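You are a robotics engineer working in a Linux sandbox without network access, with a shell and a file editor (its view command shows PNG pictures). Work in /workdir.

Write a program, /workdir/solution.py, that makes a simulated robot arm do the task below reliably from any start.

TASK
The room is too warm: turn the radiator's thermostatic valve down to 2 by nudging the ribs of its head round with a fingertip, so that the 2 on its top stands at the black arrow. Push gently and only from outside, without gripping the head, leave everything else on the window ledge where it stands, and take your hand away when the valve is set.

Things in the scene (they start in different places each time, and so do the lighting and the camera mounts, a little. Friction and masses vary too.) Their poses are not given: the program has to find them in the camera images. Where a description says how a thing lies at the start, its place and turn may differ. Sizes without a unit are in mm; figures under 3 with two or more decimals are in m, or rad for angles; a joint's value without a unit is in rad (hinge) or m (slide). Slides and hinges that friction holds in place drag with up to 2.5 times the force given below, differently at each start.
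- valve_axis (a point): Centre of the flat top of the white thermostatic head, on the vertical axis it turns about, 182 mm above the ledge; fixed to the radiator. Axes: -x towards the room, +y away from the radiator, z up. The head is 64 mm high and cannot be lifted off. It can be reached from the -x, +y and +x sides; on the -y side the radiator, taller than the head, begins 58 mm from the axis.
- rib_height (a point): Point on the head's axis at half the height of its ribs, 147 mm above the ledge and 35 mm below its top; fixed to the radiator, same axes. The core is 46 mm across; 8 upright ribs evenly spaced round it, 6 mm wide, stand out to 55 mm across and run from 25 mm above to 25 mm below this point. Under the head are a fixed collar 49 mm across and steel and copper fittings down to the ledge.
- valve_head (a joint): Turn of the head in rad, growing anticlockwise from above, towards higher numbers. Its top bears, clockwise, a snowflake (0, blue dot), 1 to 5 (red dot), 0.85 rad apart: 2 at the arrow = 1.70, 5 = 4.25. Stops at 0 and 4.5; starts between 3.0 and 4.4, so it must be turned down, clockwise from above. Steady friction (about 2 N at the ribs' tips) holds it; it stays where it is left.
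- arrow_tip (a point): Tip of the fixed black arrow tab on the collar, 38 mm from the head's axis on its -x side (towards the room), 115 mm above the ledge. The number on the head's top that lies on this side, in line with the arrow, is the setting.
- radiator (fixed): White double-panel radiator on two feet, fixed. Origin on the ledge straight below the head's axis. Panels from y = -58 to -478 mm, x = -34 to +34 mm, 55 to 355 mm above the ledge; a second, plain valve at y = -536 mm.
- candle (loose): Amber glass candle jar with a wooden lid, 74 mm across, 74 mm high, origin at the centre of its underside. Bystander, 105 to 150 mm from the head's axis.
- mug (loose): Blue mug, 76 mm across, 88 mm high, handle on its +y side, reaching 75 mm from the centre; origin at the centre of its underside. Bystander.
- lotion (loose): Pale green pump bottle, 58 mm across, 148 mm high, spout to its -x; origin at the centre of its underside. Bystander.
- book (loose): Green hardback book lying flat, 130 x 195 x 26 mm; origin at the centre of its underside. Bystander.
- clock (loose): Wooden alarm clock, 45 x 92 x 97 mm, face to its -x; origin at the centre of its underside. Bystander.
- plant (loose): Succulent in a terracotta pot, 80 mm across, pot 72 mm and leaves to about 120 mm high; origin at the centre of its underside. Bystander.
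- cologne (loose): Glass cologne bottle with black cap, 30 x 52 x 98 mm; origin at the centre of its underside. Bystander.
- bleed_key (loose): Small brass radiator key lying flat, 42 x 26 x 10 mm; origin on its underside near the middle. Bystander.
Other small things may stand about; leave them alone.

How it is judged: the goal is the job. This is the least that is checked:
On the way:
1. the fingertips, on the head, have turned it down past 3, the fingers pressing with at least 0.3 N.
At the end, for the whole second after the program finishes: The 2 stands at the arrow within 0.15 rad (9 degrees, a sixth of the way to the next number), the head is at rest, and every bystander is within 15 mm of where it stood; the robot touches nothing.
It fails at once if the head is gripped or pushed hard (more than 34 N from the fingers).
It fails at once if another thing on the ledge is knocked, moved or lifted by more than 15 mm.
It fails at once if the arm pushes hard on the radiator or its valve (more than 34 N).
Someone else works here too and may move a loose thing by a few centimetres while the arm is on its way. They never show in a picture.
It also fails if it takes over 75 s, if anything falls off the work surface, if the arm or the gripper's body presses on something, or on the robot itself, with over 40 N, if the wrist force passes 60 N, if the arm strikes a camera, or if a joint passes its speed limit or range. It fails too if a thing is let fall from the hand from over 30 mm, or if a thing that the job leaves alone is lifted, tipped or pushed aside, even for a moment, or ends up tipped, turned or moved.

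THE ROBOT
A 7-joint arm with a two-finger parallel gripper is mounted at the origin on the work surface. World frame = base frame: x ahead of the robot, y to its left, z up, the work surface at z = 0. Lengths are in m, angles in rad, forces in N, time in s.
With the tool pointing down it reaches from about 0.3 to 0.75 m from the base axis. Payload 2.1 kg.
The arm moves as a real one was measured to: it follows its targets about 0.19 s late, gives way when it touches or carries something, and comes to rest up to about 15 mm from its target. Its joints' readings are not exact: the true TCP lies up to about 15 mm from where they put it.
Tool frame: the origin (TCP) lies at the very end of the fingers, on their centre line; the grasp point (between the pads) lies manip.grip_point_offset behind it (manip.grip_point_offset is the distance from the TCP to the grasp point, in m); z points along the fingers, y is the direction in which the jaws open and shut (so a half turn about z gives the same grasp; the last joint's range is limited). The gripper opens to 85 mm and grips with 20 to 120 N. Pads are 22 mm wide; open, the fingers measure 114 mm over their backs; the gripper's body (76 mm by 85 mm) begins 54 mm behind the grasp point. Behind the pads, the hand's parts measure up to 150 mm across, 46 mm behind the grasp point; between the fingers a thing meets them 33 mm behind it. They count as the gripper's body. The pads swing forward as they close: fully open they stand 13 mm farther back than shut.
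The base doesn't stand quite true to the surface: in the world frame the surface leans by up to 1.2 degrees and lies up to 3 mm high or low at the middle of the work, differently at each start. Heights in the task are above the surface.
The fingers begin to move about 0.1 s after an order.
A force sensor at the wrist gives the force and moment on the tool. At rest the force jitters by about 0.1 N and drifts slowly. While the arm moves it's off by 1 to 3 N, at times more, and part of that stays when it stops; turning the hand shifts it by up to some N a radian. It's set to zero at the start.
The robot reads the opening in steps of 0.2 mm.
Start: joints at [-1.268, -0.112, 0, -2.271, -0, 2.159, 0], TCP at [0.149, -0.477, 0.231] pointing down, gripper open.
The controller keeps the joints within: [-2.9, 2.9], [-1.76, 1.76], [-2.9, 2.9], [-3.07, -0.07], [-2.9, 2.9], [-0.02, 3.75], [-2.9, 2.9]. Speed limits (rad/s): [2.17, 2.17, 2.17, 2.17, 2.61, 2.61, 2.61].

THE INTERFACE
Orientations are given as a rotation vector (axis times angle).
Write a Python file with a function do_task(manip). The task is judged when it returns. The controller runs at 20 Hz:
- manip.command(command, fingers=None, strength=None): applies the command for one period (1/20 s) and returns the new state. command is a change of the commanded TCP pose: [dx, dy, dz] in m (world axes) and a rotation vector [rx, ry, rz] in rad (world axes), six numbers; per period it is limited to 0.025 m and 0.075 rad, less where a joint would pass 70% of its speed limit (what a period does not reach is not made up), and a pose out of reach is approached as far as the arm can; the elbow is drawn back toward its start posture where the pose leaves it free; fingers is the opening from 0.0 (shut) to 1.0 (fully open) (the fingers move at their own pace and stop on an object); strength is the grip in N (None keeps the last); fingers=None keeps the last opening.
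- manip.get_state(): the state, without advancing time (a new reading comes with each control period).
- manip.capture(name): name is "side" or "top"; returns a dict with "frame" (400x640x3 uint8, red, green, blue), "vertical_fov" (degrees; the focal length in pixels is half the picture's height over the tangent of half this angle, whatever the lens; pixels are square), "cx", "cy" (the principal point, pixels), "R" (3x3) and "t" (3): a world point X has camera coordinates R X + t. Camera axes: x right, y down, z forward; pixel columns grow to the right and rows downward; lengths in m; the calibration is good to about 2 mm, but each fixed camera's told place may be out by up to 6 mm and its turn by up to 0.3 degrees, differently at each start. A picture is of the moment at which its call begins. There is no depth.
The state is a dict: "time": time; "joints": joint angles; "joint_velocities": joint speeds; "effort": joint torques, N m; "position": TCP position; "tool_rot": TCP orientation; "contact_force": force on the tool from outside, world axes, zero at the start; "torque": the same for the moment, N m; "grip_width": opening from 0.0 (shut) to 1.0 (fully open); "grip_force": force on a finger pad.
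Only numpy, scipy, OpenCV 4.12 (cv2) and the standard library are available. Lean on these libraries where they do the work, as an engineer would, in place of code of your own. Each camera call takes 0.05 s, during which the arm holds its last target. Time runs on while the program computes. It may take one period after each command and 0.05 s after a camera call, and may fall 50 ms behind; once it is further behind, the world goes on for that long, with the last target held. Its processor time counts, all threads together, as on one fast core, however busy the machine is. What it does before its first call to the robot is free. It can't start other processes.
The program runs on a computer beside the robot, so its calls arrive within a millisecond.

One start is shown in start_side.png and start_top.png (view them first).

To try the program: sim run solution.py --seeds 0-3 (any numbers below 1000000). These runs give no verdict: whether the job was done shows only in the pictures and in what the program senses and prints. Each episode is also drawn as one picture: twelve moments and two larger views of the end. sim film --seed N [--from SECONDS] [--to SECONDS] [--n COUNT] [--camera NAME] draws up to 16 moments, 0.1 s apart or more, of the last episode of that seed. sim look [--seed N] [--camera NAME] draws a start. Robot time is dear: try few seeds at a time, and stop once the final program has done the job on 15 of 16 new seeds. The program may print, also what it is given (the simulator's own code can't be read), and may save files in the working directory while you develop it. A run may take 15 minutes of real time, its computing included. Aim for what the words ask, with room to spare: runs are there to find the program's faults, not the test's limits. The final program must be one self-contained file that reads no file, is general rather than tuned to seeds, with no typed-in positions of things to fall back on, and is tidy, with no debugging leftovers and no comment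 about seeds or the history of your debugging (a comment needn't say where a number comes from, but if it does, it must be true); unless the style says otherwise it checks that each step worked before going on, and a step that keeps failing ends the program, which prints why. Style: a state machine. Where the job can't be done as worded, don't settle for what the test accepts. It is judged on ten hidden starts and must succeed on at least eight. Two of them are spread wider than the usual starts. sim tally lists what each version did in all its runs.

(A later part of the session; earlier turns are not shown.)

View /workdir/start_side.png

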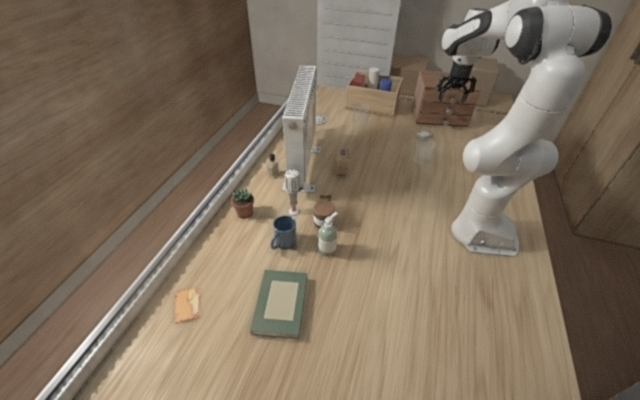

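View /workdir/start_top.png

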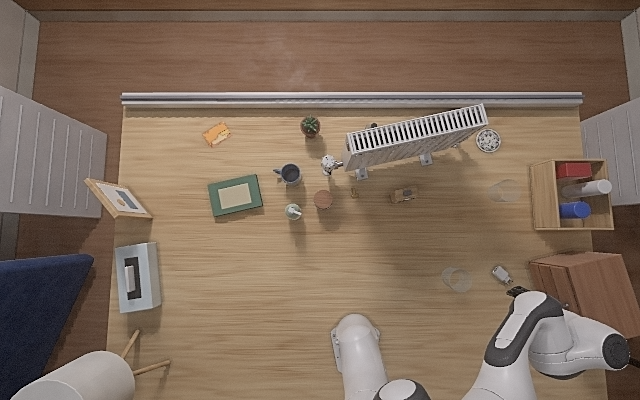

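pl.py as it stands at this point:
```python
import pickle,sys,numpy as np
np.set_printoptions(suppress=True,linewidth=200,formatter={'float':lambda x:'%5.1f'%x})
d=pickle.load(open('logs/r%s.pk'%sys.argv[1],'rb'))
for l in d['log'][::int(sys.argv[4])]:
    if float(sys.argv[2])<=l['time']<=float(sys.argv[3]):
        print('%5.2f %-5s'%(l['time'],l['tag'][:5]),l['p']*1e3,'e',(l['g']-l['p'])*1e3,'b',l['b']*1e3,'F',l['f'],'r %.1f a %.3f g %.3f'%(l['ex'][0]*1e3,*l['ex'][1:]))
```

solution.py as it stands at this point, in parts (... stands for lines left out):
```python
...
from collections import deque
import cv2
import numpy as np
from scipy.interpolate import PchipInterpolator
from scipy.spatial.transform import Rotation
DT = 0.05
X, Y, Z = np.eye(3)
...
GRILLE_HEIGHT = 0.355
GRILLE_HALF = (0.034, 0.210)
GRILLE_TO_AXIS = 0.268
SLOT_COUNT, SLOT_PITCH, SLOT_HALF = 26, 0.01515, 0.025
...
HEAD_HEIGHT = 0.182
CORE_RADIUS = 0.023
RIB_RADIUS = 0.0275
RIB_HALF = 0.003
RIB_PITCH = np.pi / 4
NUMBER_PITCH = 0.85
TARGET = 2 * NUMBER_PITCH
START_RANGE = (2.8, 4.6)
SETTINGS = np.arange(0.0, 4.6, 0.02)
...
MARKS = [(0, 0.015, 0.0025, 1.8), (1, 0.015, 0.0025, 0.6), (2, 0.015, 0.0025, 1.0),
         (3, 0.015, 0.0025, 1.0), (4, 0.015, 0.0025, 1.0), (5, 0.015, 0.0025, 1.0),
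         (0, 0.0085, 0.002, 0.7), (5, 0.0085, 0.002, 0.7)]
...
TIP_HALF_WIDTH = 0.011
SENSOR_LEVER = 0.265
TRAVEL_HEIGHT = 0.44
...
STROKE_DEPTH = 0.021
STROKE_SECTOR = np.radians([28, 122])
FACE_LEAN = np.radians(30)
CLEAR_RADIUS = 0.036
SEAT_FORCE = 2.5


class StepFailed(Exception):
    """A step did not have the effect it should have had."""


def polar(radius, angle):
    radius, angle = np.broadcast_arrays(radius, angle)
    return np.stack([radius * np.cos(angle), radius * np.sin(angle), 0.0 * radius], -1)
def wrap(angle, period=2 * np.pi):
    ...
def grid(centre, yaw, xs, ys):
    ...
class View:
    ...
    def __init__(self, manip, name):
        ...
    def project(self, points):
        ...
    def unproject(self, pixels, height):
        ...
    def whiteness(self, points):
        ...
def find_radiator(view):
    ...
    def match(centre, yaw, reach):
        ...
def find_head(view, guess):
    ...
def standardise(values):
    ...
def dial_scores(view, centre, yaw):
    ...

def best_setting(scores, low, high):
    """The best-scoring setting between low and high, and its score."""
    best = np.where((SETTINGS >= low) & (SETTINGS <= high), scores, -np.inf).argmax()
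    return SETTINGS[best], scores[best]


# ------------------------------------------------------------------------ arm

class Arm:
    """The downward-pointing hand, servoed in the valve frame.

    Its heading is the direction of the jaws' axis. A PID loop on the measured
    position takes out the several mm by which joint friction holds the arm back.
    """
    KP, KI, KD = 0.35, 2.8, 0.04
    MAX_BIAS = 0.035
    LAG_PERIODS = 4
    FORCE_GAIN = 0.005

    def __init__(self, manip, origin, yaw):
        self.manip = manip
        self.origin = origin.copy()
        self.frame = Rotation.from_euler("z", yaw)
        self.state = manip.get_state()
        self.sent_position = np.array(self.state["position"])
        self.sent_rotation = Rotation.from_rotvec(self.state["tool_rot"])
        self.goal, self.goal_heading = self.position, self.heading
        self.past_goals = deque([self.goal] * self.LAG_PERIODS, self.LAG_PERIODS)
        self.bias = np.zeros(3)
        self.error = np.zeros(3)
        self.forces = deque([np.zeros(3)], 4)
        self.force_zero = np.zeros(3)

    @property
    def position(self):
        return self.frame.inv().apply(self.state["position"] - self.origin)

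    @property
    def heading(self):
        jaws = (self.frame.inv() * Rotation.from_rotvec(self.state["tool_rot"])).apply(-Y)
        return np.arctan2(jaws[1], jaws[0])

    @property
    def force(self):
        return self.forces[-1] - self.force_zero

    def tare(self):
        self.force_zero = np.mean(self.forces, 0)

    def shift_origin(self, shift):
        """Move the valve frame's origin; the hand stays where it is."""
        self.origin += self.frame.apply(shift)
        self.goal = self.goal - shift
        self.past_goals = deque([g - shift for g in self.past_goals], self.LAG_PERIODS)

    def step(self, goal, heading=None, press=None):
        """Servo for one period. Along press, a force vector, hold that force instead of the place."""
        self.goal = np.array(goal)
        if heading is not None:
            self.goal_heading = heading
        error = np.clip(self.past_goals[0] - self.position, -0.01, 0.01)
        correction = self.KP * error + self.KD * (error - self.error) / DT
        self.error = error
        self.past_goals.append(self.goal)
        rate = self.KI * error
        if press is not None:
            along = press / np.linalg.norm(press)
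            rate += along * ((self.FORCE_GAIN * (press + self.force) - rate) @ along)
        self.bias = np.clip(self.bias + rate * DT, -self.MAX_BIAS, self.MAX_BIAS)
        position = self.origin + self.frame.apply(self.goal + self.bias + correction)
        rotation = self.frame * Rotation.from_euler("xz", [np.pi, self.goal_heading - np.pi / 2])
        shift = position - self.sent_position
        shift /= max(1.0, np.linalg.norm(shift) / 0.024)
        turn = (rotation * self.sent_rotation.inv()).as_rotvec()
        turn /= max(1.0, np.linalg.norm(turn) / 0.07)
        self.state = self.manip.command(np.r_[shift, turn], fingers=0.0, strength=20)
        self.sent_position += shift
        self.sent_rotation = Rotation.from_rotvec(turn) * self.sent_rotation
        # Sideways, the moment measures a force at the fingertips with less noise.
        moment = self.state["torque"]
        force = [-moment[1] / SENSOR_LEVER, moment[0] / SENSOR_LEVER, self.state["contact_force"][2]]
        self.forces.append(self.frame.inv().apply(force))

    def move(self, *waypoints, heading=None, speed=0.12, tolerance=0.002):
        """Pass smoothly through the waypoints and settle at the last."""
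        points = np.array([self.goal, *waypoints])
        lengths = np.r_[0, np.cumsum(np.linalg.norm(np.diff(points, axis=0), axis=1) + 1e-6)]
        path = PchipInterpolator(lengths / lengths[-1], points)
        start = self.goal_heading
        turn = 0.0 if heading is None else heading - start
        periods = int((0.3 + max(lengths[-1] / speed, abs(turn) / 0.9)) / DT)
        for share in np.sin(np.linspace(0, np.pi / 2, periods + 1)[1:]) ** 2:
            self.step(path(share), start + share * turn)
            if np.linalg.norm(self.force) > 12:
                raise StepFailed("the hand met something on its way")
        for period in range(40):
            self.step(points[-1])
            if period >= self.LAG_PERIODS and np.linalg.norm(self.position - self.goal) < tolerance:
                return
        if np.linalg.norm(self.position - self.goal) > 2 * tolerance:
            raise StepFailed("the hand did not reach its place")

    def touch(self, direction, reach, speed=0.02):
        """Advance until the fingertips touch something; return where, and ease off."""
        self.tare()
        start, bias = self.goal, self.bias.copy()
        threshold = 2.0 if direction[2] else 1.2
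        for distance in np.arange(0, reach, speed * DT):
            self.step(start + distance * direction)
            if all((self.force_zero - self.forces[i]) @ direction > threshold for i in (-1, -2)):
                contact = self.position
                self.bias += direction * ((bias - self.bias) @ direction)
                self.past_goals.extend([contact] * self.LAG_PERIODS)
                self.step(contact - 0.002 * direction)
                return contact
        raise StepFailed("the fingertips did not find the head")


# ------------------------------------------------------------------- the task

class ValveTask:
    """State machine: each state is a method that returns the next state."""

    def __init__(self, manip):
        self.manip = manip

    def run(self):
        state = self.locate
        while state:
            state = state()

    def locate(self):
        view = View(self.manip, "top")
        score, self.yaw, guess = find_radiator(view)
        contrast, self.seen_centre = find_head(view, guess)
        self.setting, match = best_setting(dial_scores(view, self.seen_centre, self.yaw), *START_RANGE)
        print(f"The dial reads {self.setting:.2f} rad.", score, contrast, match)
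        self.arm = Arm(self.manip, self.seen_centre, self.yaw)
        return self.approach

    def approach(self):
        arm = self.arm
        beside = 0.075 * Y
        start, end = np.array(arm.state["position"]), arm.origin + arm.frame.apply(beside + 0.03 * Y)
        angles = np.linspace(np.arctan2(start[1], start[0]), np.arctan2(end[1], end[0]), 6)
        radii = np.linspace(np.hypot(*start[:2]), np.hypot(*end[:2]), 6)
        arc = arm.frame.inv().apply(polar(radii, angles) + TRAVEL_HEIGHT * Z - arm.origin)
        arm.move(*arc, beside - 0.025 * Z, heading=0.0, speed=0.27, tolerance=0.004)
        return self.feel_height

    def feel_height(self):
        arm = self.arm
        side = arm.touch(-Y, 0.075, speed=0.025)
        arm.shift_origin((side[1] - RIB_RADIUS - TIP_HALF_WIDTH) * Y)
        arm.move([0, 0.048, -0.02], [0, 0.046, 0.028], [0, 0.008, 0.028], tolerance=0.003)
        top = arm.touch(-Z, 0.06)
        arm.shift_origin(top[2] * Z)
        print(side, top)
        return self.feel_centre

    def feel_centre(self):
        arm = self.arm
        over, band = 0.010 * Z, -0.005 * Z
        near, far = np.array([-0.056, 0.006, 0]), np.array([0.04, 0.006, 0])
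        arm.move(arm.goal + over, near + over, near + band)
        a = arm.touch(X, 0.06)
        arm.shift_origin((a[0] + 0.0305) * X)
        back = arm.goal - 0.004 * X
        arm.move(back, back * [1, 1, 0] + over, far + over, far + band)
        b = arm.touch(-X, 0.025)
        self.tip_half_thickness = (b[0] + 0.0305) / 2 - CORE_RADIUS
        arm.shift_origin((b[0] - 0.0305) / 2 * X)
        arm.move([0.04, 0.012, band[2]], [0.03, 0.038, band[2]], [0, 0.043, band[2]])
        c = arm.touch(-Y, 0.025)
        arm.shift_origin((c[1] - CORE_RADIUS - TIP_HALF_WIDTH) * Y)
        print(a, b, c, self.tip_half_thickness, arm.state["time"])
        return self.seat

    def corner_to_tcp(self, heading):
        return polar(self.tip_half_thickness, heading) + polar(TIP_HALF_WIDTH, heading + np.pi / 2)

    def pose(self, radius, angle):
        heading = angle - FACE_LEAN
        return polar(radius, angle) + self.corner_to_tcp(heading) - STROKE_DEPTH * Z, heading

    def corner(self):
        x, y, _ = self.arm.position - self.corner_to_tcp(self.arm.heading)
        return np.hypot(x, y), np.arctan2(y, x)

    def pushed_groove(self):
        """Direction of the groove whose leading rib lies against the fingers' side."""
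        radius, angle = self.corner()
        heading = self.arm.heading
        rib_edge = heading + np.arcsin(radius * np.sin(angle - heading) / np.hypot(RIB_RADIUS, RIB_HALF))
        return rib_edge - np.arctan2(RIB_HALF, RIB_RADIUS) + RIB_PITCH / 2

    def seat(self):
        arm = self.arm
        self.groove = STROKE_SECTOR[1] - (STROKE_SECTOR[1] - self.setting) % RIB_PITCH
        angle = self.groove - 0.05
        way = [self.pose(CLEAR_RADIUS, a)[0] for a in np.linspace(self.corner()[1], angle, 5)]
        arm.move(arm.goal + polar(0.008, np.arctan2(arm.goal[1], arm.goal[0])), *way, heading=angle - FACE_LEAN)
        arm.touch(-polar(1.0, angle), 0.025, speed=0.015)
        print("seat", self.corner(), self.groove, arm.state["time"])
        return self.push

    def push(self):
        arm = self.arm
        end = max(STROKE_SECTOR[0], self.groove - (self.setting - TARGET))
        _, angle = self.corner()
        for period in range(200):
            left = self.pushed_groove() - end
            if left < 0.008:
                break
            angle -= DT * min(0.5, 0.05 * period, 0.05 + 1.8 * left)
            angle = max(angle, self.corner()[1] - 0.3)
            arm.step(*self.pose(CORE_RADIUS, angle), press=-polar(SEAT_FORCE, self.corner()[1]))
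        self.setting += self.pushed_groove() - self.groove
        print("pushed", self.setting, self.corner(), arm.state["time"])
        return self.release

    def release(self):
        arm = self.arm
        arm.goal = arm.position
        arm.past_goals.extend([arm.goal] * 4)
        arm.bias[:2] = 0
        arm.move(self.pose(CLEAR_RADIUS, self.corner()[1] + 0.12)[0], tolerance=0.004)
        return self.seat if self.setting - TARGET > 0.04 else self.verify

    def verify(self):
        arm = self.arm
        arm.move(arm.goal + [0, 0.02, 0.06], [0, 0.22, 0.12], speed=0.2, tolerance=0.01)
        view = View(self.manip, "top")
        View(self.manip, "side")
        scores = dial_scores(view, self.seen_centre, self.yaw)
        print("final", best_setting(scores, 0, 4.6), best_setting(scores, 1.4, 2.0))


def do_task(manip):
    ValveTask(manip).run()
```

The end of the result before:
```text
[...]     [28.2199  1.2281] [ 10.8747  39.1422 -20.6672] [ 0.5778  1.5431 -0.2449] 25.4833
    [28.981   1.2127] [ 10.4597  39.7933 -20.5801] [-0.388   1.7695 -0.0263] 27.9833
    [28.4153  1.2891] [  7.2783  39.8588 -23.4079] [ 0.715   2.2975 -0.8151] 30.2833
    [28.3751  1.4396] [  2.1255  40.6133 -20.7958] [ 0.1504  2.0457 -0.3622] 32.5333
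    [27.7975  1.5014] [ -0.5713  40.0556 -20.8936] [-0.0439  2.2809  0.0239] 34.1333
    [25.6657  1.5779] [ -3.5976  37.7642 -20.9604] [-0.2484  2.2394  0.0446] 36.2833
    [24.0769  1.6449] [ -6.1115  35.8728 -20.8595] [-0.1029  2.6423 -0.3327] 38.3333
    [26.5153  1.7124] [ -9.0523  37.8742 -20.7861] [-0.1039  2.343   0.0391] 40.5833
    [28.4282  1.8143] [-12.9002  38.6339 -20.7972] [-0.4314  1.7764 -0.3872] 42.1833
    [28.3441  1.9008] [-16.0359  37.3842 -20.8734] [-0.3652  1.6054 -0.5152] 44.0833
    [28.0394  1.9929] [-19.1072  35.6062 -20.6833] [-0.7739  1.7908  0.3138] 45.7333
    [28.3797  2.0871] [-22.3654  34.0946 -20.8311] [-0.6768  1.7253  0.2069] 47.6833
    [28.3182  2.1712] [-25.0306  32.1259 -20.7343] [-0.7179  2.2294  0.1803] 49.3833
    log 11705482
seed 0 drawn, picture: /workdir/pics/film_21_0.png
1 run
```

```bash
cd /workdir; python3 - <<'E'
s=open('solution.py').read()
s=s[:s.index("# ------------------------------------------------------------------------ arm")]
a=s.index("# Hand.");b=s.index("class StepFailed")
s=s[:a]+'''# Hand. The shut fingertips are a blade, thin along the jaws' axis; their backs
# bulge from about 7 mm above the tip.
TIP_HALF_WIDTH = 0.011
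TIP_HALF_THICKNESS = 0.0063
SENSOR_LEVER = 0.265
TRAVEL_HEIGHT = 0.44
RIM_DEPTH = 0.004                   # below the head's top: above the ribs, the bulge still clear

# Strokes. In the valve frame the grooves lie at setting + n * RIB_PITCH.
STROKE_DEPTH = 0.021
FIRST_GROOVE = np.radians(150)      # between these two the hand stays clear of the radiator
LAST_GROOVE = TARGET - RIB_PITCH
FACE_LEAN = np.radians(15)          # of the pushing face from the radius
CLEAR_RADIUS = 0.036
SEATED_RADIUS = 0.026
SEAT_FORCE = 2.0


'''+s[b:]
s+='''# ------------------------------------------------------------------------ arm

class Arm:
    """The downward-pointing hand with shut fingers, servoed in the valve frame.

    Its heading is the direction of the jaws' axis. Joint friction holds the arm
    back by several mm: most of that slack is fed forward, and a PID loop on the
    measured position takes out the rest.
    """
    KP, KI, KD = 0.35, 2.5, 0.04
    MAX_BIAS = 0.035
    LAG_PERIODS = 4
    SLACK = np.array([0.006, 0.0015, 0.003])    # away from the base, round it, up
    FORCE_GAIN = 0.006

    def __init__(self, manip, origin, yaw):
        self.manip = manip
        self.origin = origin.copy()
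        self.frame = Rotation.from_euler("z", yaw)
        self.slack_axes = Rotation.from_euler("z", bearing(origin) - yaw).as_matrix()
        self.state = manip.get_state()
        self.sent_position = np.array(self.state["position"])
        self.sent_rotation = Rotation.from_rotvec(self.state["tool_rot"])
        self.goal_heading = self.heading
        self.bias, self.slack, self.force_zero = np.zeros((3, 3))
        self.forces = deque([np.zeros(3)], 4)
        self.stay()

    @property
    def position(self):
        return self.frame.inv().apply(self.state["position"] - self.origin)

    @property
    def heading(self):
        return bearing((self.frame.inv() * Rotation.from_rotvec(self.state["tool_rot"])).apply(-Y))

    @property
    def force(self):
        return self.forces[-1] - self.force_zero

    def stay(self):
        """Make the place where the hand is its goal."""
        self.goal = self.position
        self.past_goals = deque([self.goal] * self.LAG_PERIODS, self.LAG_PERIODS)
        self.error = np.zeros(3)

    def shift_origin(self, shift):
        """Move the valve frame's origin; the hand stays where it is."""
        self.origin += self.frame.apply(shift)
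        self.goal = self.goal - shift
        self.past_goals = deque([g - shift for g in self.past_goals], self.LAG_PERIODS)

    def step(self, goal, heading=None, press=None):
        """Servo for one period. Along press, a force vector, hold that force instead of the place."""
        heading = self.goal_heading if heading is None else heading
        error = np.clip(self.past_goals[0] - self.position, -0.01, 0.01)
        correction = self.KP * error + self.KD * (error - self.error) / DT
        rate = self.KI * error
        if press is not None:
            along = press / np.linalg.norm(press)
            rate += along * ((self.FORCE_GAIN * (press + self.force) - rate) @ along)
            # The load, and the bias that carries it, turn with the hand.
            self.bias = Rotation.from_euler("z", heading - self.goal_heading).apply(self.bias)
        self.bias = np.clip(self.bias + rate * DT, -self.MAX_BIAS, self.MAX_BIAS)
        advance = (goal - self.goal + rate * DT) @ self.slack_axes
        self.slack = np.clip(self.slack + 1.5 * advance, -self.SLACK, self.SLACK)
        self.goal, self.goal_heading, self.error = np.array(goal), heading, error
        self.past_goals.append(self.goal)
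        self.send(self.goal + self.bias + self.slack_axes @ self.slack + correction, heading)

    def send(self, position, heading):
        rotation = self.frame * Rotation.from_euler("xz", [np.pi, heading - np.pi / 2])
        shift = self.origin + self.frame.apply(position) - self.sent_position
        shift /= max(1.0, np.linalg.norm(shift) / 0.024)
        turn = (rotation * self.sent_rotation.inv()).as_rotvec()
        turn /= max(1.0, np.linalg.norm(turn) / 0.07)
        self.state = self.manip.command(np.r_[shift, turn], fingers=0.0, strength=20)
        self.sent_position += shift
        self.sent_rotation = Rotation.from_rotvec(turn) * self.sent_rotation
        # Sideways, the moment measures a force at the fingertips with less noise.
        moment = self.state["torque"]
        force = [-moment[1] / SENSOR_LEVER, moment[0] / SENSOR_LEVER, self.state["contact_force"][2]]
        self.forces.append(self.frame.inv().apply(force))

    def glide(self, *waypoints, heading=None, speed=0.09):
        """Lead the goal smoothly through the waypoints."""
        points = np.array([self.goal, *waypoints])
        lengths = np.r_[0, np.cumsum(np.linalg.norm(np.diff(points, axis=0), axis=1) + 1e-6)]
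        path = PchipInterpolator(lengths / lengths[-1], points)
        start = self.goal_heading
        turn = 0.0 if heading is None else heading - start
        periods = int((0.3 + max(lengths[-1] / speed, abs(turn) / 0.9)) / DT)
        force_limit = np.linalg.norm(self.force) + 10
        for share in np.sin(np.linspace(0, np.pi / 2, periods + 1)[1:]) ** 2:
            self.step(path(share), start + share * turn)
            if np.linalg.norm(self.force) > force_limit:
                raise StepFailed("the hand met something on its way")

    def move(self, *waypoints, tolerance=0.002, **options):
        """Glide through the waypoints and settle at the last."""
        self.glide(*waypoints, **options)
        for period in range(40):
            self.step(self.goal)
            if period > self.LAG_PERIODS and np.linalg.norm(self.position - self.goal) < tolerance:
                return
        if np.linalg.norm(self.position - self.goal) > 2 * tolerance:
            raise StepFailed("the hand did not reach its place")

    def touch(self, direction, reach, speed=0.018):
        """Advance until the fingertips touch something, and return where."""
        self.force_zero = np.mean(self.forces, 0)
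        start = self.goal
        threshold = 2.0 if direction[2] else 1.0
        for distance in np.arange(0, reach, speed * DT):
            self.step(start + distance * direction)
            if all((self.force_zero - self.forces[i]) @ direction > threshold for i in (-1, -2)):
                self.stay()
                return self.position
        raise StepFailed("the fingertips did not find the head")

    def probe(self, direction, reach, **options):
        """Touch, back off, and return where the touch was."""
        contact = self.touch(direction, reach, **options)
        self.glide(contact - 0.007 * direction)
        return contact


# ------------------------------------------------------- fingertip and the ribs

def corner_offset(heading):
    """From the fingertips' inner, clockwise corner to the TCP."""
    return polar(TIP_HALF_WIDTH, heading + np.pi / 2) - polar(TIP_HALF_THICKNESS, heading)


def stroke_pose(radius, angle):
    """TCP position and heading that put the pushing corner at this polar place."""
    heading = angle - FACE_LEAN - np.pi / 2
    return polar(radius, angle) + corner_offset(heading) - STROKE_DEPTH * Z, heading


# ------------------------------------------------------------------- the task

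class ValveTask:
    """State machine: each state is a method that returns the next state."""

    def __init__(self, manip):
        self.manip = manip

    def run(self):
        state = self.locate
        while state:
            state = state()

    def locate(self):
        view = View(self.manip, "top")
        View(self.manip, "side")
        score, self.yaw, guess = find_radiator(view)
        contrast, self.seen_centre = find_head(view, guess)
        self.setting, match = best_setting(dial_scores(view, self.seen_centre, self.yaw), *START_RANGE)
        print(f"The dial reads {self.setting:.2f} rad.", score, contrast, match)
        self.arm = Arm(self.manip, self.seen_centre, self.yaw)
        return self.approach

    def approach(self):
        arm = self.arm
        beside = 0.075 * Y
        start, end = np.array(arm.state["position"]), arm.origin + arm.frame.apply(beside + 0.03 * Y)
        angles = np.linspace(bearing(start), bearing(end), 6)
        radii = np.linspace(np.hypot(*start[:2]), np.hypot(*end[:2]), 6)
        arc = arm.frame.inv().apply(polar(radii, angles) + TRAVEL_HEIGHT * Z - arm.origin)
        arm.move(*arc, beside - 0.025 * Z, heading=0.0, speed=0.27, tolerance=0.004)
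        return self.feel_height

    def feel_height(self):
        arm = self.arm
        side = arm.probe(-Y, 0.075, speed=0.025)
        arm.shift_origin((side[1] - RIB_RADIUS - TIP_HALF_WIDTH) * Y)
        arm.move([0, 0.046, 0.028], [0, 0.008, 0.028], tolerance=0.003)
        top = arm.probe(-Z, 0.06)
        arm.shift_origin(top[2] * Z)
        print(side, top)
        return self.feel_centre

    def feel_centre(self):
        arm = self.arm
        over, rim = 0.010, -RIM_DEPTH
        reach = CORE_RADIUS + TIP_HALF_THICKNESS
        arm.move([0, 0.006, over], [-0.056, 0.006, over], [-0.056, 0.006, rim])
        near = arm.probe(X, 0.06)
        arm.shift_origin((near[0] + reach) * X)
        arm.move([-0.034, 0.038, rim], [0, 0.044, rim])
        side = arm.probe(-Y, 0.025)
        arm.shift_origin((side[1] - CORE_RADIUS - TIP_HALF_WIDTH) * Y)
        arm.move([0.034, 0.038, rim], [0.038, 0.005, rim])
        far = arm.probe(-X, 0.02)
        arm.shift_origin((far[0] - reach) / 2 * X)
        print(near, side, far, arm.state["time"])
        return self.seat

    def corner(self):
        point = self.arm.position - corner_offset(self.arm.heading)
        return np.hypot(*point[:2]), bearing(point)

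    def pushed_groove(self):
        """Direction of the groove whose leading rib lies against the fingertip."""
        radius, angle = self.corner()
        face = self.arm.heading + np.pi / 2
        rib_edge = face + np.arcsin(radius * np.sin(angle - face) / np.hypot(RIB_RADIUS, RIB_HALF))
        return rib_edge - np.arctan2(RIB_HALF, RIB_RADIUS) + RIB_PITCH / 2

    def seat(self):
        arm = self.arm
        self.groove = FIRST_GROOVE - (FIRST_GROOVE - self.setting) % RIB_PITCH
        angle = self.groove - 0.11
        place, heading = stroke_pose(CLEAR_RADIUS, angle)
        way = polar(np.hypot(*place[:2]), np.linspace(bearing(arm.goal), bearing(place), 6)) - STROKE_DEPTH * Z
        way[0, 2] = arm.goal[2]
        arm.move(*way, heading=heading)
        arm.touch(-polar(1.0, angle), 0.025, speed=0.015)
        print("seat", self.corner(), self.groove, arm.state["time"])
        return self.push

    def push(self):
        arm = self.arm
        self.free_bias = arm.bias.copy()
        end = max(LAST_GROOVE, self.groove - (self.setting - TARGET))
        _, angle = self.corner()
        for period in range(200):
            left = self.pushed_groove() - end
            if left < 0.008:
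                break
            angle -= DT * min(0.45, 0.04 * period, 0.04 + 1.2 * left)
            angle = max(angle, self.corner()[1] - 0.3)
            arm.step(*stroke_pose(CORE_RADIUS, angle), press=-polar(SEAT_FORCE, self.corner()[1]))
        self.setting += self.pushed_groove() - self.groove
        print("pushed", self.setting, self.corner(), arm.state["time"])
        return self.release

    def release(self):
        arm = self.arm
        arm.stay()
        arm.bias = self.free_bias
        radius, angle = self.corner()
        arm.move(arm.goal + polar(CLEAR_RADIUS - radius, angle + 0.2), tolerance=0.004)
        return self.seat if self.setting - TARGET > 0.04 else self.verify

    def verify(self):
        arm = self.arm
        arm.move(arm.goal + [0, 0.02, 0.06], [0, 0.22, 0.12], speed=0.2, tolerance=0.01)
        view = View(self.manip, "top")
        View(self.manip, "side")
        scores = dial_scores(view, self.seen_centre, self.yaw)
        print("final", best_setting(scores, 0, 4.6), best_setting(scores, 1.4, 2.0))


def do_task(manip):
    ValveTask(manip).run()
'''
s=s.replace('''def wrap(''','''def bearing(point):
    return np.arctan2(point[1], point[0])


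def wrap(''')
open('solution.py','w').write(s)
E
cat solution.py devtail.py > dev.py; sim run dev.py --seeds 0-2; python3 pl.py 11705482 11 42 4
```

```text
seed 0: stopped at 40.08 s: the program stopped with an error, or used up its computing time (40.08 s, 0.72 s of it while the program computed)
  peaks (forces smoothed over 0.04 s; joint_speed as a share of its limit): {'wrist_N': 22.59, 'joint_speed': 0.45}
  printed:
    Traceback (most recent call last):
      File "/workdir/dev.py", line 449, in do_task
        t.run()
        ~~~~~^^
      File "/workdir/dev.py", line 320, in run
        state = state()
      File "/workdir/dev.py", line 386, in seat
        arm.move(*way, heading=heading)
        ~~~~~~~~^^^^^^^^^^^^^^^^^^^^^^^
      File "/workdir/dev.py", line 275, in move
        raise StepFailed("the hand did not reach its place")
    program.StepFailed: the hand did not reach its place
    The dial reads 4.16 rad. 0.7035199403762817 0.7810375 0.7783716170346415
    [-0.0009  0.0292 -0.0253] [0.0006 0.0083 0.0052]
    [-0.0305  0.0064 -0.0041] [-0.0003  0.0333 -0.0041] [ 0.0287  0.0053 -0.0053] 23.625
    seat (0.036378260332970404, 2.372696608144352) 2.5892036732051036 27.925
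    pushed 2.492324939045523 (0.02399167731877118, 0.6648350681392635) 34.425
    log 11705482
seed 1: stopped at 25.27 s: the program stopped with an error, or used up its computing time (25.27 s, 1.12 s of it while the program computed)
  peaks (forces smoothed over 0.04 s; joint_speed as a share of its limit): {'wrist_N': 11.67, 'joint_speed': 0.47}
  printed:
    Traceback (most recent call last):
      File "/workdir/dev.py", line 449, in do_task
        t.run()
        ~~~~~^^
      File "/workdir/dev.py", line 320, in run
        state = state()
      File "/workdir/dev.py", line 386, in seat
        arm.move(*way, heading=heading)
        ~~~~~~~~^^^^^^^^^^^^^^^^^^^^^^^
      File "/workdir/dev.py", line 269, in move
        self.glide(*waypoints, **options)
        ~~~~~~~~~~^^^^^^^^^^^^^^^^^^^^^^^
      File "/workdir/dev.py", line 265, in glide
        raise StepFailed("the hand met something on its way")
    program.StepFailed: the hand met something on its way
    The dial reads 3.42 rad. 0.6982614994049072 0.34377697 0.6821189685845876
    [-0.001   0.015  -0.0248] [-0.0004  0.0083  0.0024]
    [-0.0233  0.0061 -0.004 ] [-0.0022  0.0373 -0.0041] [ 0.0289  0.0053 -0.0042] 24.575
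    log 13857860
seed 2: stopped at 23.34 s: the program stopped with an error, or used up its computing time (23.34 s, 0.74 s of it while the program computed)
  peaks (forces smoothed over 0.04 s; joint_speed as a share of its limit): {'wrist_N': 7.89, 'joint_speed': 0.43}
  printed:
    Traceback (most recent call last):
      File "/workdir/dev.py", line 449, in do_task
        t.run()
        ~~~~~^^
      File "/workdir/dev.py", line 320, in run
        state = state()
      File "/workdir/dev.py", line 386, in seat
        arm.move(*way, heading=heading)
        ~~~~~~~~^^^^^^^^^^^^^^^^^^^^^^^
      File "/workdir/dev.py", line 269, in move
        self.glide(*waypoints, **options)
        ~~~~~~~~~~^^^^^^^^^^^^^^^^^^^^^^^
      File "/workdir/dev.py", line 265, in glide
        raise StepFailed("the hand met something on its way")
    program.StepFailed: the hand met something on its way
    The dial reads 3.82 rad. 0.7437042593955994 0.7953084 0.558305675283278
    [ 0.0009  0.0285 -0.0248] [0.0022 0.0082 0.0034]
    [-0.0343  0.0056 -0.0039] [-0.0023  0.0352 -0.0043] [ 0.0289  0.0056 -0.0045] 22.7417
    log 10482458
seed 0 drawn, picture: /workdir/pics/film_24_0.png
seed 1 drawn, picture: /workdir/pics/film_24_1.png
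seed 2 drawn, picture: /workdir/pics/film_24_2.png
3 run
11.18 move  [ -0.6   5.6  27.3] e [  0.6   2.4   0.7] b [  0.4   4.1   7.0] F [ -0.1   0.1  -0.5] r 7.8 a -0.763 g 1.640
11.38 touch [ -0.7   7.7  28.3] e [  0.7   0.3  -3.0] b [  0.7   4.8   7.1] F [ -0.1   0.1  -0.1] r 6.5 a -0.545 g 1.648
11.57 touch [ -1.1   7.7  27.9] e [  1.1   0.3  -6.2] b [  1.1   5.0   6.3] F [  0.0   0.0   0.4] r 6.1 a -0.575 g 1.663
11.78 touch [ -2.2   7.5  24.5] e [  2.2   0.5  -6.4] b [  1.9   5.2   4.4] F [ -0.0   0.0   0.7] r 5.4 a -0.716 g 1.704
11.97 touch [ -0.9   7.8  18.9] e [  0.9   0.2  -4.4] b [  2.8   5.4   2.9] F [  0.1  -0.0   0.2] r 6.3 a -0.534 g 1.655
12.18 touch [  0.3   8.1  13.9] e [ -0.3  -0.1  -3.0] b [  3.0   5.4   2.4] F [  0.0   0.0   0.0] r 7.2 a -0.416 g 1.612
12.38 touch [  1.1   8.3  10.5] e [ -1.1  -0.3  -3.2] b [  2.7   5.3   2.2] F [  0.1   0.0   0.5] r 7.9 a -0.349 g 1.580
12.57 touch [  0.8   8.3   6.7] e [ -0.8  -0.3  -3.0] b [  2.1   5.1   2.0] F [  0.1   0.1   0.5] r 7.5 a -0.365 g 1.594
12.78 glide [  0.6   8.3   5.2] e [  0.0   0.0   0.4] b [  1.9   5.0   1.8] F [ -2.1  -0.3   5.2] r 7.3 a -0.374 g 1.602
12.97 glide [  0.6   8.3   5.4] e [ -0.0  -0.0   5.5] b [  1.9   5.0   1.9] F [ -0.4  -0.1   1.2] r 7.4 a -0.371 g 1.600
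13.18 glide [  1.2   8.5   2.4] e [ -0.8  -1.3   6.0] b [  1.8   5.0   3.3] F [  0.0   0.0   0.5] r 7.9 a -0.331 g 1.578
13.38 glide [  2.6   8.3   8.1] e [ -7.8  -2.3   1.9] b [  1.2   4.7   4.7] F [ -0.1   0.0   0.2] r 9.3 a -0.295 g 1.524
13.57 glide [ -2.3   7.1  11.0] e [-26.9  -1.1  -1.0] b [ -0.8   3.7   4.9] F [  0.4   0.0   0.3] r 5.6 a -0.784 g 1.707
13.78 glide [-28.2   5.6   9.2] e [-25.2   0.4   0.8] b [ -5.0   3.6   4.7] F [  0.1  -0.0   1.3] r 22.5 a -2.899 g 2.768
13.97 glide [-56.0   6.4  11.8] e [ -0.0  -0.4  -8.1] b [ -8.0   3.6   4.8] F [ -0.3   0.1   2.6] r 49.8 a -3.050 g nan
14.18 glide [-64.6   5.5   4.8] e [  8.6   0.5  -8.8] b [ -5.7   3.6   3.4] F [ -0.0  -0.1   0.8] r 58.5 a -3.049 g nan
14.38 move  [-63.7   5.9  -5.2] e [  7.7   0.1   1.2] b [ -1.3   3.8   2.0] F [  0.1   0.0   0.4] r 57.5 a -3.053 g nan
14.57 move  [-59.1   6.4  -6.3] e [  3.1  -0.4   2.3] b [  1.9   3.8   3.2] F [  0.0   0.0   0.4] r 52.9 a -3.056 g nan
14.78 touch [-53.9   6.3  -3.4] e [ -0.3  -0.3  -0.6] b [  2.2   3.6   3.7] F [  0.1   0.0   0.4] r 47.7 a -3.044 g nan
14.97 touch [-53.0   5.8  -3.3] e [  2.4   0.2  -0.7] b [  1.4   3.5   3.3] F [ -0.1   0.0   0.0] r 46.9 a -3.032 g nan
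15.18 touch [-49.5   6.0  -3.5] e [  2.5  -0.0  -0.5] b [  1.3   3.6   3.0] F [ -0.0   0.0   0.4] r 43.4 a -3.028 g nan
15.38 touch [-45.9   6.1  -4.5] e [  2.5  -0.1   0.5] b [  1.2   3.6   2.9] F [ -0.0  -0.1   0.1] r 39.8 a -3.019 g nan
15.57 touch [-41.8   6.3  -4.5] e [  2.0  -0.3   0.5] b [  1.0   3.5   3.3] F [  0.0  -0.0   0.3] r 35.7 a -3.012 g nan
15.78 touch [-37.8   6.5  -4.0] e [  1.6  -0.5   0.0] b [  0.6   3.3   3.4] F [ -0.1   0.0  -0.1] r 31.8 a -2.999 g nan
15.97 touch [-34.3   6.5  -3.9] e [  1.7  -0.5  -0.1] b [  0.0   3.0   3.4] F [ -0.1   0.0   0.0] r 28.3 a -2.983 g nan
16.18 touch [-30.8   6.5  -4.1] e [  1.8  -0.5   0.1] b [ -0.4   2.8   3.4] F [ -0.1  -0.0   0.1] r 24.9 a -2.960 g 2.947
16.38 glide [-30.4   6.4  -4.1] e [ -1.4   0.0   0.0] b [ -0.6   2.7   3.4] F [ -2.6   0.2   1.4] r 24.5 a -2.953 g 2.914
16.57 glide [-30.6   6.4  -4.2] e [ -6.5   0.1   0.1] b [ -0.8   2.7   3.4] F [ -1.1   0.4   1.4] r 24.7 a -2.953 g 2.928
16.77 glide [-33.2   5.8  -6.6] e [ -3.0   5.6   2.5] b [ -2.6   2.8   4.0] F [ -0.1  -0.2   0.5] r 27.4 a -2.950 g 3.198
16.98 glide [-36.3  11.0  -4.9] e [  0.8  17.8   0.9] b [ -3.4   3.6   4.9] F [  0.0  -0.3   0.4] r 29.8 a 3.138 g nan
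17.18 glide [-38.6  29.6  -3.3] e [  6.9  10.3  -0.7] b [ -2.7   6.0   5.2] F [ -0.3   0.0   0.2] r 37.1 a 2.613 g nan
17.38 glide [-31.2  44.7   1.5] e [ 17.6  -1.3  -5.5] b [ -1.2   6.1   3.8] F [ -0.3   0.3  -0.1] r 41.8 a 2.200 g 2.919
17.57 glide [-14.6  45.2  -1.9] e [ 14.0  -1.2  -2.1] b [  1.1   4.6   1.4] F [ -0.2  -0.1  -0.7] r 35.2 a 1.804 g 2.150
17.77 move  [  1.6  44.6  -7.9] e [ -1.6  -0.6   3.9] b [  2.8   4.2   1.5] F [  0.2  -0.1  -0.4] r 34.6 a 1.339 g 1.561
17.98 move  [  4.9  45.0  -8.1] e [ -4.9  -1.0   4.1] b [  1.0   3.7   3.8] F [ -0.0   0.0   0.4] r 35.9 a 1.251 g 1.433
18.18 move  [  4.5  44.9  -6.3] e [ -4.5  -0.9   2.3] b [ -1.5   3.2   5.5] F [ -0.0   0.0  -0.4] r 35.6 a 1.260 g 1.448
18.38 move  [  3.5  44.6  -3.0] e [ -3.5  -0.6  -1.0] b [ -3.5   2.9   6.1] F [ -0.1  -0.1   0.6] r 35.0 a 1.286 g 1.489
18.57 move  [  1.3  44.0  -2.1] e [ -1.3  -0.0  -1.9] b [ -5.0   2.6   5.2] F [  0.0  -0.0   0.7] r 33.9 a 1.344 g 1.574
18.77 touch [ -2.4  43.1  -4.1] e [  2.4  -0.9   0.1] b [ -4.8   2.8   4.7] F [ -0.1   0.0  -0.2] r 32.4 a 1.447 g 1.708
18.98 touch [ -2.5  42.4  -4.4] e [  2.5  -3.8   0.4] b [ -3.6   3.0   4.8] F [ -0.0   0.1  -0.4] r 31.6 a 1.447 g 1.712
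19.18 touch [ -1.6  38.5  -4.4] e [  1.6  -3.5   0.4] b [ -2.5   2.4   5.0] F [ -0.1   0.0  -0.0] r 27.9 a 1.400 g 1.683
19.38 touch [ -0.7  34.9  -4.3] e [  0.7  -3.5   0.3] b [ -1.9   2.1   5.2] F [ -0.1   0.0  -0.9] r 24.5 a 1.343 g 1.653
19.57 glide [ -0.3  33.3  -4.1] e [  0.0   0.4   0.0] b [ -1.7   1.7   5.3] F [ -0.5   1.9  -0.5] r 23.0 a 1.310 g 1.638
19.77 glide [ -0.4  33.7  -4.1] e [  0.1   5.3  -0.0] b [ -1.7   1.8   5.3] F [  0.0  -0.0  -0.0] r 23.4 a 1.319 g 1.642
19.98 glide [ -1.2  37.8  -4.1] e [  3.0   3.2   0.0] b [ -1.5   2.9   5.3] F [  0.0  -0.0  -0.1] r 27.2 a 1.381 g 1.668
20.18 glide [  1.7  41.2  -1.6] e [ 15.3  -0.7  -2.4] b [ -0.8   3.6   5.1] F [ -0.3  -0.0   0.2] r 31.3 a 1.312 g 1.561
20.38 glide [ 17.0  41.1   1.8] e [ 16.0  -2.7  -5.8] b [  1.1   3.3   2.9] F [ -0.2   0.0   0.3] r 38.1 a 0.914 g 0.857
20.57 glide [ 34.1  37.7  -5.1] e [  2.8 -10.6   1.1] b [  3.1   2.9   1.0] F [  0.0   0.2  -0.2] r 48.3 a 0.585 g nan
20.77 glide [ 41.3  26.2 -10.0] e [ -3.4 -16.4   6.0] b [  2.1   2.1   2.9] F [ -0.3   0.2  -0.3] r 49.9 a 0.309 g nan
20.98 move  [ 43.6   6.3  -7.5] e [ -5.6  -1.3   3.5] b [ -0.2   0.7   5.6] F [ -0.0  -0.2  -0.8] r 50.1 a -0.096 g nan
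21.18 move  [ 42.4   0.9  -1.8] e [ -4.4   4.1  -2.2] b [ -3.0   2.2   6.2] F [  0.0  -0.1   0.4] r 49.6 a -0.206 g nan
21.38 move  [ 37.1   4.3  -2.1] e [  0.9   0.7  -1.9] b [ -4.2   3.6   4.9] F [ -0.1   0.1   0.2] r 43.9 a -0.152 g nan
21.57 move  [ 35.4   4.7  -3.9] e [  2.6   0.3  -0.1] b [ -3.3   3.8   4.4] F [ -0.1   0.1  -0.7] r 42.1 a -0.150 g nan
21.77 move  [ 35.4   4.7  -3.9] e [  2.6   0.3  -0.1] b [ -2.0   3.9   4.4] F [ -0.0   0.0  -0.6] r 42.1 a -0.150 g nan
21.98 move  [ 35.4   4.7  -3.9] e [  2.6   0.3  -0.1] b [ -0.6   4.0   4.3] F [  0.0   0.1  -0.3] r 42.1 a -0.150 g nan
22.18 move  [ 35.4   4.7  -3.9] e [  2.6   0.3  -0.1] b [  0.7   4.2   4.2] F [ -0.0   0.1  -0.4] r 42.1 a -0.150 g nan
22.38 move  [ 36.3   4.9  -2.9] e [  1.7   0.1  -1.1] b [  1.9   4.3   4.0] F [ -0.1   0.1  -0.1] r 43.0 a -0.142 g nan
22.57 touch [ 37.8   5.1  -3.0] e [ -2.5  -0.1  -1.0] b [  2.4   4.3   3.4] F [ -0.2  -0.1   0.2] r 44.4 a -0.132 g nan
22.77 touch [ 37.4   5.2  -3.9] e [ -5.7  -0.2  -0.1] b [  1.9   4.2   3.1] F [  0.1  -0.0   0.4] r 44.0 a -0.132 g nan
22.98 touch [ 33.8   5.3  -7.2] e [ -5.7  -0.3   3.2] b [  0.4   4.1   3.7] F [  2.2  -0.2   1.8] r 40.5 a -0.142 g nan
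23.18 touch [ 29.7   5.2  -5.6] e [ -5.2  -0.2   1.6] b [ -1.3   4.0   4.9] F [  0.0  -0.0  -0.3] r 36.4 a -0.160 g nan
23.38 glide [ 28.7   5.3  -5.3] e [  1.3  -0.0  -0.1] b [ -1.9   3.9   5.2] F [  4.7  -0.1  -2.5] r 35.5 a -0.162 g nan
23.57 glide [ 29.0   5.3  -5.1] e [  6.4  -0.1  -0.2] b [ -1.7   3.9   5.2] F [  2.4  -0.4  -2.1] r 35.8 a -0.159 g nan
23.77 glide [ 34.7   6.2  -1.7] e [  4.7  -0.9  -3.6] b [ -0.2   3.7   4.5] F [ -0.1  -0.0   1.0] r 41.3 a -0.116 g nan
23.98 glide [ 41.0   6.2  -3.4] e [  6.8   1.0  -2.0] b [ -0.1   3.2   2.7] F [ -0.2  -0.1   0.0] r 47.7 a -0.100 g nan
24.18 glide [ 47.9   8.2  -8.3] e [ -4.2  11.3  -8.0] b [  0.7   3.2   2.7] F [  0.2  -0.4   0.8] r 54.8 a -0.044 g nan
24.38 glide [ 46.6  20.9 -10.8] e [-14.9  15.9 -10.2] b [ -0.3   3.9   2.2] F [ -0.5  -2.9   8.0] r 55.4 a 0.197 g nan
24.57 glide [ 29.4  42.6 -27.2] e [-19.1   4.2   6.2] b [ -2.6   4.8  -0.7] F [  0.1   0.1  -0.3] r 50.7 a 0.719 g nan
24.77 glide [  8.1  54.4 -31.8] e [-20.1  -7.9  10.8] b [ -3.8   2.5   3.9] F [  0.1   0.2  -0.5] r 49.6 a 1.204 g nan
24.98 glide [-12.8  48.6 -18.5] e [-15.7  -9.2  -2.5] b [ -6.0  -0.2   6.6] F [  0.0  -0.2   0.6] r 41.6 a 1.625 g 1.677
25.18 glide [-33.1  38.3 -17.3] e [ -4.2  -7.6  -3.7] b [ -7.1  -1.5   4.5] F [ -0.2  -0.2   0.6] r 39.0 a 2.169 g 2.472
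25.38 glide [-42.9  31.1 -21.5] e [  2.9  -3.9   0.5] b [ -5.4  -1.9   3.7] F [  0.2   0.9   1.5] r 40.6 a 2.456 g 2.873
25.57 move  [-44.8  30.7 -21.5] e [  4.7  -3.6   0.5] b [ -3.2  -3.3   4.0] F [ -0.7   1.6   1.1] r 41.9 a 2.484 g 2.917
25.77 move  [-44.8  30.7 -21.5] e [  4.7  -3.6   0.5] b [ -0.8  -5.1   4.3] F [ -0.6   1.5   1.0] r 41.9 a 2.483 g 2.913
25.98 move  [-44.5  30.6 -21.4] e [  4.5  -3.5   0.4] b [  1.5  -6.9   4.5] F [ -0.7   2.1   0.6] r 41.7 a 2.480 g 2.906
26.18 move  [-43.2  30.5 -20.3] e [  3.1  -3.4  -0.7] b [  3.6  -8.6   4.6] F [ -0.6   2.7  -0.9] r 40.6 a 2.461 g 2.863
26.38 move  [-40.7  30.5 -18.9] e [  0.6  -3.4  -2.1] b [  4.6 -10.3   3.9] F [ -0.9   2.6   0.5] r 38.7 a 2.421 g 2.787
26.57 move  [-40.5  30.5 -19.0] e [  0.5  -3.3  -2.0] b [  4.9 -12.0   2.8] F [ -1.0   2.5   1.5] r 38.5 a 2.419 g 2.784
26.77 move  [-40.0  30.4 -19.1] e [ -0.0  -3.3  -1.9] b [  5.1 -13.7   1.8] F [ -0.9   2.5   2.2] r 38.1 a 2.410 g 2.768
26.98 move  [-39.6  30.4 -19.3] e [ -0.4  -3.3  -1.7] b [  5.0 -15.3   0.9] F [ -1.0   2.7   2.6] r 37.8 a 2.403 g 2.756
27.18 move  [-39.5  30.3 -19.4] e [ -0.5  -3.2  -1.6] b [  4.7 -16.9   0.1] F [ -1.1   2.8   2.7] r 37.7 a 2.402 g 2.753
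27.38 move  [-39.4  30.3 -19.5] e [ -0.6  -3.1  -1.5] b [  4.5 -18.5  -0.7] F [ -1.1   3.1   2.8] r 37.6 a 2.402 g 2.752
27.57 touch [-39.3  30.2 -19.5] e [  1.1  -4.5  -1.5] b [  4.1 -20.1  -1.5] F [ -0.2   0.3   0.5] r 37.5 a 2.401 g 2.750
27.77 touch [-38.6  30.2 -19.9] e [  2.7  -6.3  -1.1] b [  4.1 -22.0  -2.2] F [ -0.2   0.8   1.1] r 36.9 a 2.386 g 2.725
27.98 push  [-37.5  30.1 -20.3] e [  9.9  -8.0  -0.7] b [  2.1 -24.5  -2.6] F [ -0.5   1.7   0.7] r 36.1 a 2.367 g 2.694
28.18 push  [-32.7  30.7 -20.6] e [  5.6  -8.0  -0.4] b [  1.7 -25.1  -2.5] F [  0.3   2.0   0.5] r 33.1 a 2.267 g 2.567
28.38 push  [-27.9  31.2 -20.6] e [  2.0  -7.1  -0.4] b [ -0.6 -25.8  -2.7] F [  1.3   2.5   1.0] r 30.4 a 2.152 g 2.437
28.57 push  [-23.7  31.6 -20.7] e [ -0.2  -5.5  -0.3] b [ -4.0 -27.5  -2.9] F [  2.9   2.8  -0.1] r 28.3 a 2.035 g 2.317
28.77 push  [-22.4  32.2 -21.0] e [  1.0  -4.0   0.0] b [ -8.5 -27.8  -3.0] F [  2.8   4.5   0.0] r 27.8 a 2.016 g 2.300
28.98 push  [-21.7  33.0 -21.0] e [  2.9  -3.0  -0.0] b [-12.6 -26.2  -3.0] F [  3.2   5.9  -0.3] r 27.6 a 2.022 g 2.305
29.18 push  [-21.8  33.1 -21.1] e [  5.8  -1.5   0.1] b [-17.2 -20.0  -2.9] F [ -0.9   8.0   3.4] r 27.3 a 2.069 g 2.349
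29.38 push  [-21.9  33.6 -21.1] e [  8.8  -0.8   0.1] b [-19.4 -14.2  -2.9] F [  1.6   3.7   2.5] r 27.5 a 2.108 g 2.390
29.57 push  [-21.8  33.8 -21.0] e [  9.4  -0.6   0.0] b [-16.8 -12.7  -2.8] F [  2.4   2.2   0.8] r 27.6 a 2.145 g 2.427
29.77 push  [-21.6  33.7 -21.0] e [  8.8  -0.8  -0.0] b [-12.6 -12.1  -2.9] F [  0.7   2.2   1.0] r 27.4 a 2.147 g 2.426
29.98 push  [-21.4  33.8 -21.0] e [  8.8  -0.7   0.0] b [ -9.6 -10.4  -2.9] F [ -1.3   1.7   1.7] r 27.3 a 2.138 g 2.415
30.18 push  [-20.5  34.0 -21.9] e [  8.6  -0.7   0.9] b [ -6.9  -8.5  -2.8] F [ -1.5   0.7   1.2] r 27.0 a 2.111 g 2.383
30.38 push  [-18.3  34.2 -23.8] e [  8.4  -0.2   2.8] b [ -4.1  -7.8  -1.9] F [ -1.4   0.1  -1.2] r 26.1 a 2.047 g 2.302
30.57 push  [-15.9  34.1 -24.2] e [  7.8   0.4   3.2] b [ -1.2  -7.7  -0.4] F [ -1.6  -0.1  -2.7] r 25.0 a 1.990 g 2.225
30.77 push  [-14.1  34.1 -23.9] e [  8.0   0.8   2.9] b [  1.4  -7.5   1.2] F [ -3.5   0.9  -3.5] r 24.2 a 1.954 g 2.172
30.98 push  [-12.7  34.6 -23.7] e [  7.2   0.4   2.7] b [  4.7  -6.8   2.6] F [ -3.7   0.1  -4.1] r 24.2 a 1.914 g 2.132
31.18 push  [-10.8  35.0 -23.7] e [  7.7   0.2   2.7] b [  7.1  -6.6   4.0] F [ -4.3   0.6  -5.1] r 24.0 a 1.852 g 2.070
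31.38 push  [ -8.2  35.6 -23.6] e [  7.8  -0.2   2.6] b [  9.5  -6.6   5.3] F [ -5.3   1.0  -5.6] r 23.9 a 1.773 g 1.992
31.57 push  [ -5.3  36.1 -23.6] e [  7.7  -0.8   2.6] b [ 11.6  -6.7   6.6] F [ -5.7   1.6  -5.6] r 23.8 a 1.688 g 1.908
31.77 push  [ -1.9  36.4 -23.5] e [  7.5  -1.4   2.5] b [ 13.5  -7.2   7.9] F [ -6.1   2.3  -6.4] r 23.8 a 1.589 g 1.811
31.98 push  [  2.3  36.4 -23.4] e [  6.4  -2.1   2.4] b [ 15.3  -8.1   9.1] F [ -5.7   2.9  -7.1] r 23.9 a 1.460 g 1.690
32.17 push  [  8.9  35.7 -22.7] e [  2.9  -2.3   1.7] b [ 16.1  -9.8  10.2] F [  1.9   2.2  -3.8] r 24.4 a 1.235 g 1.489
32.38 push  [ 18.8  29.3 -18.0] e [ -4.5   3.1  -3.0] b [ 13.1 -11.1   9.6] F [  0.2   2.1  -4.1] r 23.8 a 0.783 g 1.083
32.58 push  [ 19.3  29.2 -17.8] e [ -3.4   2.5  -3.2] b [  9.8 -10.0   8.1] F [  2.0   1.0  -4.6] r 23.5 a 0.796 g 1.085
32.77 push  [ 19.9  29.2 -18.0] e [ -2.5   1.6  -3.0] b [  7.2  -9.1   6.5] F [  1.6  -0.2  -2.1] r 23.7 a 0.805 g 1.084
32.98 push  [ 20.5  29.1 -18.1] e [ -1.6   0.9  -2.9] b [  4.6  -9.0   5.0] F [  1.5   0.4  -1.8] r 23.7 a 0.805 g 1.077
33.17 push  [ 21.1  29.0 -18.2] e [ -0.9   0.1  -2.8] b [  2.7  -8.8   3.6] F [  1.7   0.5  -1.4] r 23.8 a 0.806 g 1.072
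33.38 push  [ 21.7  28.9 -18.3] e [ -0.2  -0.7  -2.7] b [  1.7  -8.4   2.2] F [  1.5   1.6  -0.7] r 23.9 a 0.807 g 1.067
33.58 push  [ 22.5  28.4 -18.4] e [  0.2  -1.2  -2.6] b [  1.5  -8.1   0.9] F [  1.4   2.0  -0.3] r 24.0 a 0.791 g 1.048
33.77 push  [ 23.7  27.3 -18.5] e [ -0.1  -1.0  -2.5] b [  1.6  -7.6  -0.4] F [  1.5   2.0   1.0] r 24.0 a 0.745 g 1.002
33.98 push  [ 24.7  26.5 -18.5] e [ -0.4  -0.8  -2.5] b [  1.7  -7.3  -1.7] F [  1.5   1.7   1.6] r 24.0 a 0.711 g 0.968
34.17 push  [ 25.4  25.9 -18.6] e [ -0.6  -0.6  -2.4] b [  1.5  -7.1  -2.9] F [  1.3   1.5   2.3] r 24.0 a 0.685 g 0.942
34.38 push  [ 25.8  25.4 -18.7] e [ -0.7  -0.5  -2.3] b [  1.2  -7.1  -4.0] F [  1.3   1.4   2.9] r 24.0 a 0.668 g 0.925
34.58 glide [ 26.8  23.7 -18.5] e [  1.6   4.4  -0.2] b [  4.5 -23.9  -2.6] F [  2.6   4.2  -0.7] r 23.7 a 0.594 g 0.858
34.77 glide [ 30.1  18.6 -18.9] e [  3.4  15.5   0.2] b [  3.8 -21.4  -2.6] F [ -2.2   0.2   2.0] r 24.2 a 0.347 g 0.643
34.98 move  [ 33.3  19.8 -22.3] e [  0.4  14.6   3.6] b [  4.3 -16.4  -2.0] F [  0.6  -2.5  -2.1] r 27.7 a 0.348 g 0.632
35.17 move  [ 38.0  20.7 -24.3] e [ -4.3  13.8   5.6] b [  3.5 -11.4   0.4] F [  1.5  -3.3  -2.9] r 32.4 a 0.323 g 0.586
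35.38 move  [ 39.1  25.0 -20.9] e [ -5.4   9.5   2.2] b [  1.0  -6.4   2.6] F [  1.5  -3.3  -2.4] r 35.0 a 0.429 g 0.709
35.58 move  [ 38.0  30.3 -20.2] e [ -4.2   4.2   1.5] b [ -1.5  -2.7   3.5] F [  1.3  -3.1  -2.5] r 36.6 a 0.574 g 0.899
35.77 move  [ 37.3  31.8 -19.6] e [ -3.6   2.6   0.9] b [ -3.4  -1.1   4.2] F [  1.4  -3.2  -2.7] r 36.9 a 0.618 g 0.961
35.98 glide [ 36.1  32.5 -18.4] e [ -2.3   2.0  -0.3] b [ -5.1   0.2   4.4] F [  1.4  -3.2  -2.1] r 36.4 a 0.653 g 1.003
36.17 glide [ 33.0  33.9 -18.4] e [  0.3   2.3  -0.5] b [ -5.7   0.9   4.2] F [  1.4  -3.2  -2.4] r 34.9 a 0.739 g 1.102
36.38 glide [ 30.7  36.1 -18.9] e [ -1.8   3.7  -1.0] b [ -5.0   1.3   4.0] F [  1.5  -3.2  -2.4] r 34.9 a 0.814 g 1.188
36.58 glide [ 24.9  40.1 -21.7] e [ -4.5   3.7   0.7] b [ -3.9   1.8   4.2] F [  1.5  -3.2  -2.5] r 34.6 a 0.978 g 1.365
36.77 glide [ 15.4  48.7 -23.6] e [ -5.0  -1.3   2.6] b [ -2.8   1.4   5.3] F [  1.5  -3.0  -1.9] r 38.4 a 1.254 g 1.753
36.98 glide [  6.4  52.3 -21.0] e [ -7.3  -4.4   0.0] b [ -1.6  -0.9   6.2] F [  1.5  -3.1  -2.2] r 40.1 a 1.430 g 1.941
37.17 glide [ -3.4  49.4 -19.3] e [ -8.9  -2.5  -1.7] b [ -1.4  -2.6   5.7] F [  1.4  -3.3  -2.0] r 36.9 a 1.605 g 2.027
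37.38 glide [-14.9  46.4 -20.7] e [ -7.5  -3.6  -0.3] b [ -1.6  -3.1   5.1] F [  1.3  -3.2  -1.8] r 36.2 a 1.845 g 2.254
37.58 glide [-24.9  41.5 -21.7] e [ -4.9  -3.4   0.7] b [ -1.6  -3.1   5.2] F [  1.2  -3.2  -2.9] r 35.8 a 2.076 g 2.484
37.77 glide [-32.4  36.4 -20.7] e [ -2.2  -2.6  -0.3] b [ -1.2  -2.9   5.4] F [  1.1  -3.2  -2.5] r 36.1 a 2.264 g 2.677
37.98 glide [-39.4  35.1 -20.2] e [  2.5  -3.9  -0.8] b [ -0.4  -2.8   5.0] F [  0.1  -2.8  -2.1] r 40.2 a 2.379 g 2.850
38.17 move  [-44.6  35.7 -20.1] e [  7.4  -4.9  -0.9] b [  2.3  -4.6   4.6] F [ -1.4  -2.3  -1.1] r 44.6 a 2.432 g 2.964
38.38 move  [-43.1  36.4 -19.4] e [  5.8  -5.5  -1.6] b [  6.1  -7.1   4.2] F [  0.6  -1.2  -2.0] r 43.9 a 2.391 g 2.863
38.58 move  [-39.5  36.5 -18.5] e [  2.3  -5.6  -2.5] b [  8.3  -9.9   3.1] F [  0.4  -1.1  -1.5] r 41.5 a 2.328 g 2.728
38.77 move  [-36.2  36.5 -19.3] e [ -1.1  -5.6  -1.7] b [  8.8 -12.7   2.0] F [  0.4  -1.1  -0.5] r 39.3 a 2.264 g 2.616
38.98 move  [-35.5  36.4 -19.8] e [ -1.8  -5.5  -1.2] b [  8.0 -15.5   1.3] F [  0.2  -0.8  -0.5] r 38.8 a 2.251 g 2.594
39.17 move  [-35.5  36.4 -19.7] e [ -1.8  -5.5  -1.3] b [  7.1 -18.2   0.7] F [  0.1  -0.4  -0.3] r 38.8 a 2.251 g 2.594
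39.38 move  [-35.5  36.3 -19.8] e [ -1.7  -5.5  -1.2] b [  6.2 -21.0   0.0] F [  0.0  -0.2   0.5] r 38.8 a 2.253 g 2.595
39.58 move  [-35.5  36.1 -20.1] e [ -1.7  -5.2  -0.9] b [  5.4 -23.7  -0.5] F [  0.2  -0.1   1.6] r 38.6 a 2.257 g 2.599
39.77 move  [-35.3  35.8 -20.4] e [ -1.9  -5.0  -0.6] b [  4.5 -26.2  -0.9] F [  0.3  -0.0   3.0] r 38.3 a 2.255 g 2.593
39.98 move  [-35.5  35.7 -20.5] e [ -1.8  -4.8  -0.5] b [  3.6 -28.7  -1.2] F [  0.9   0.5   2.4] r 38.3 a 2.258 g 2.595
```

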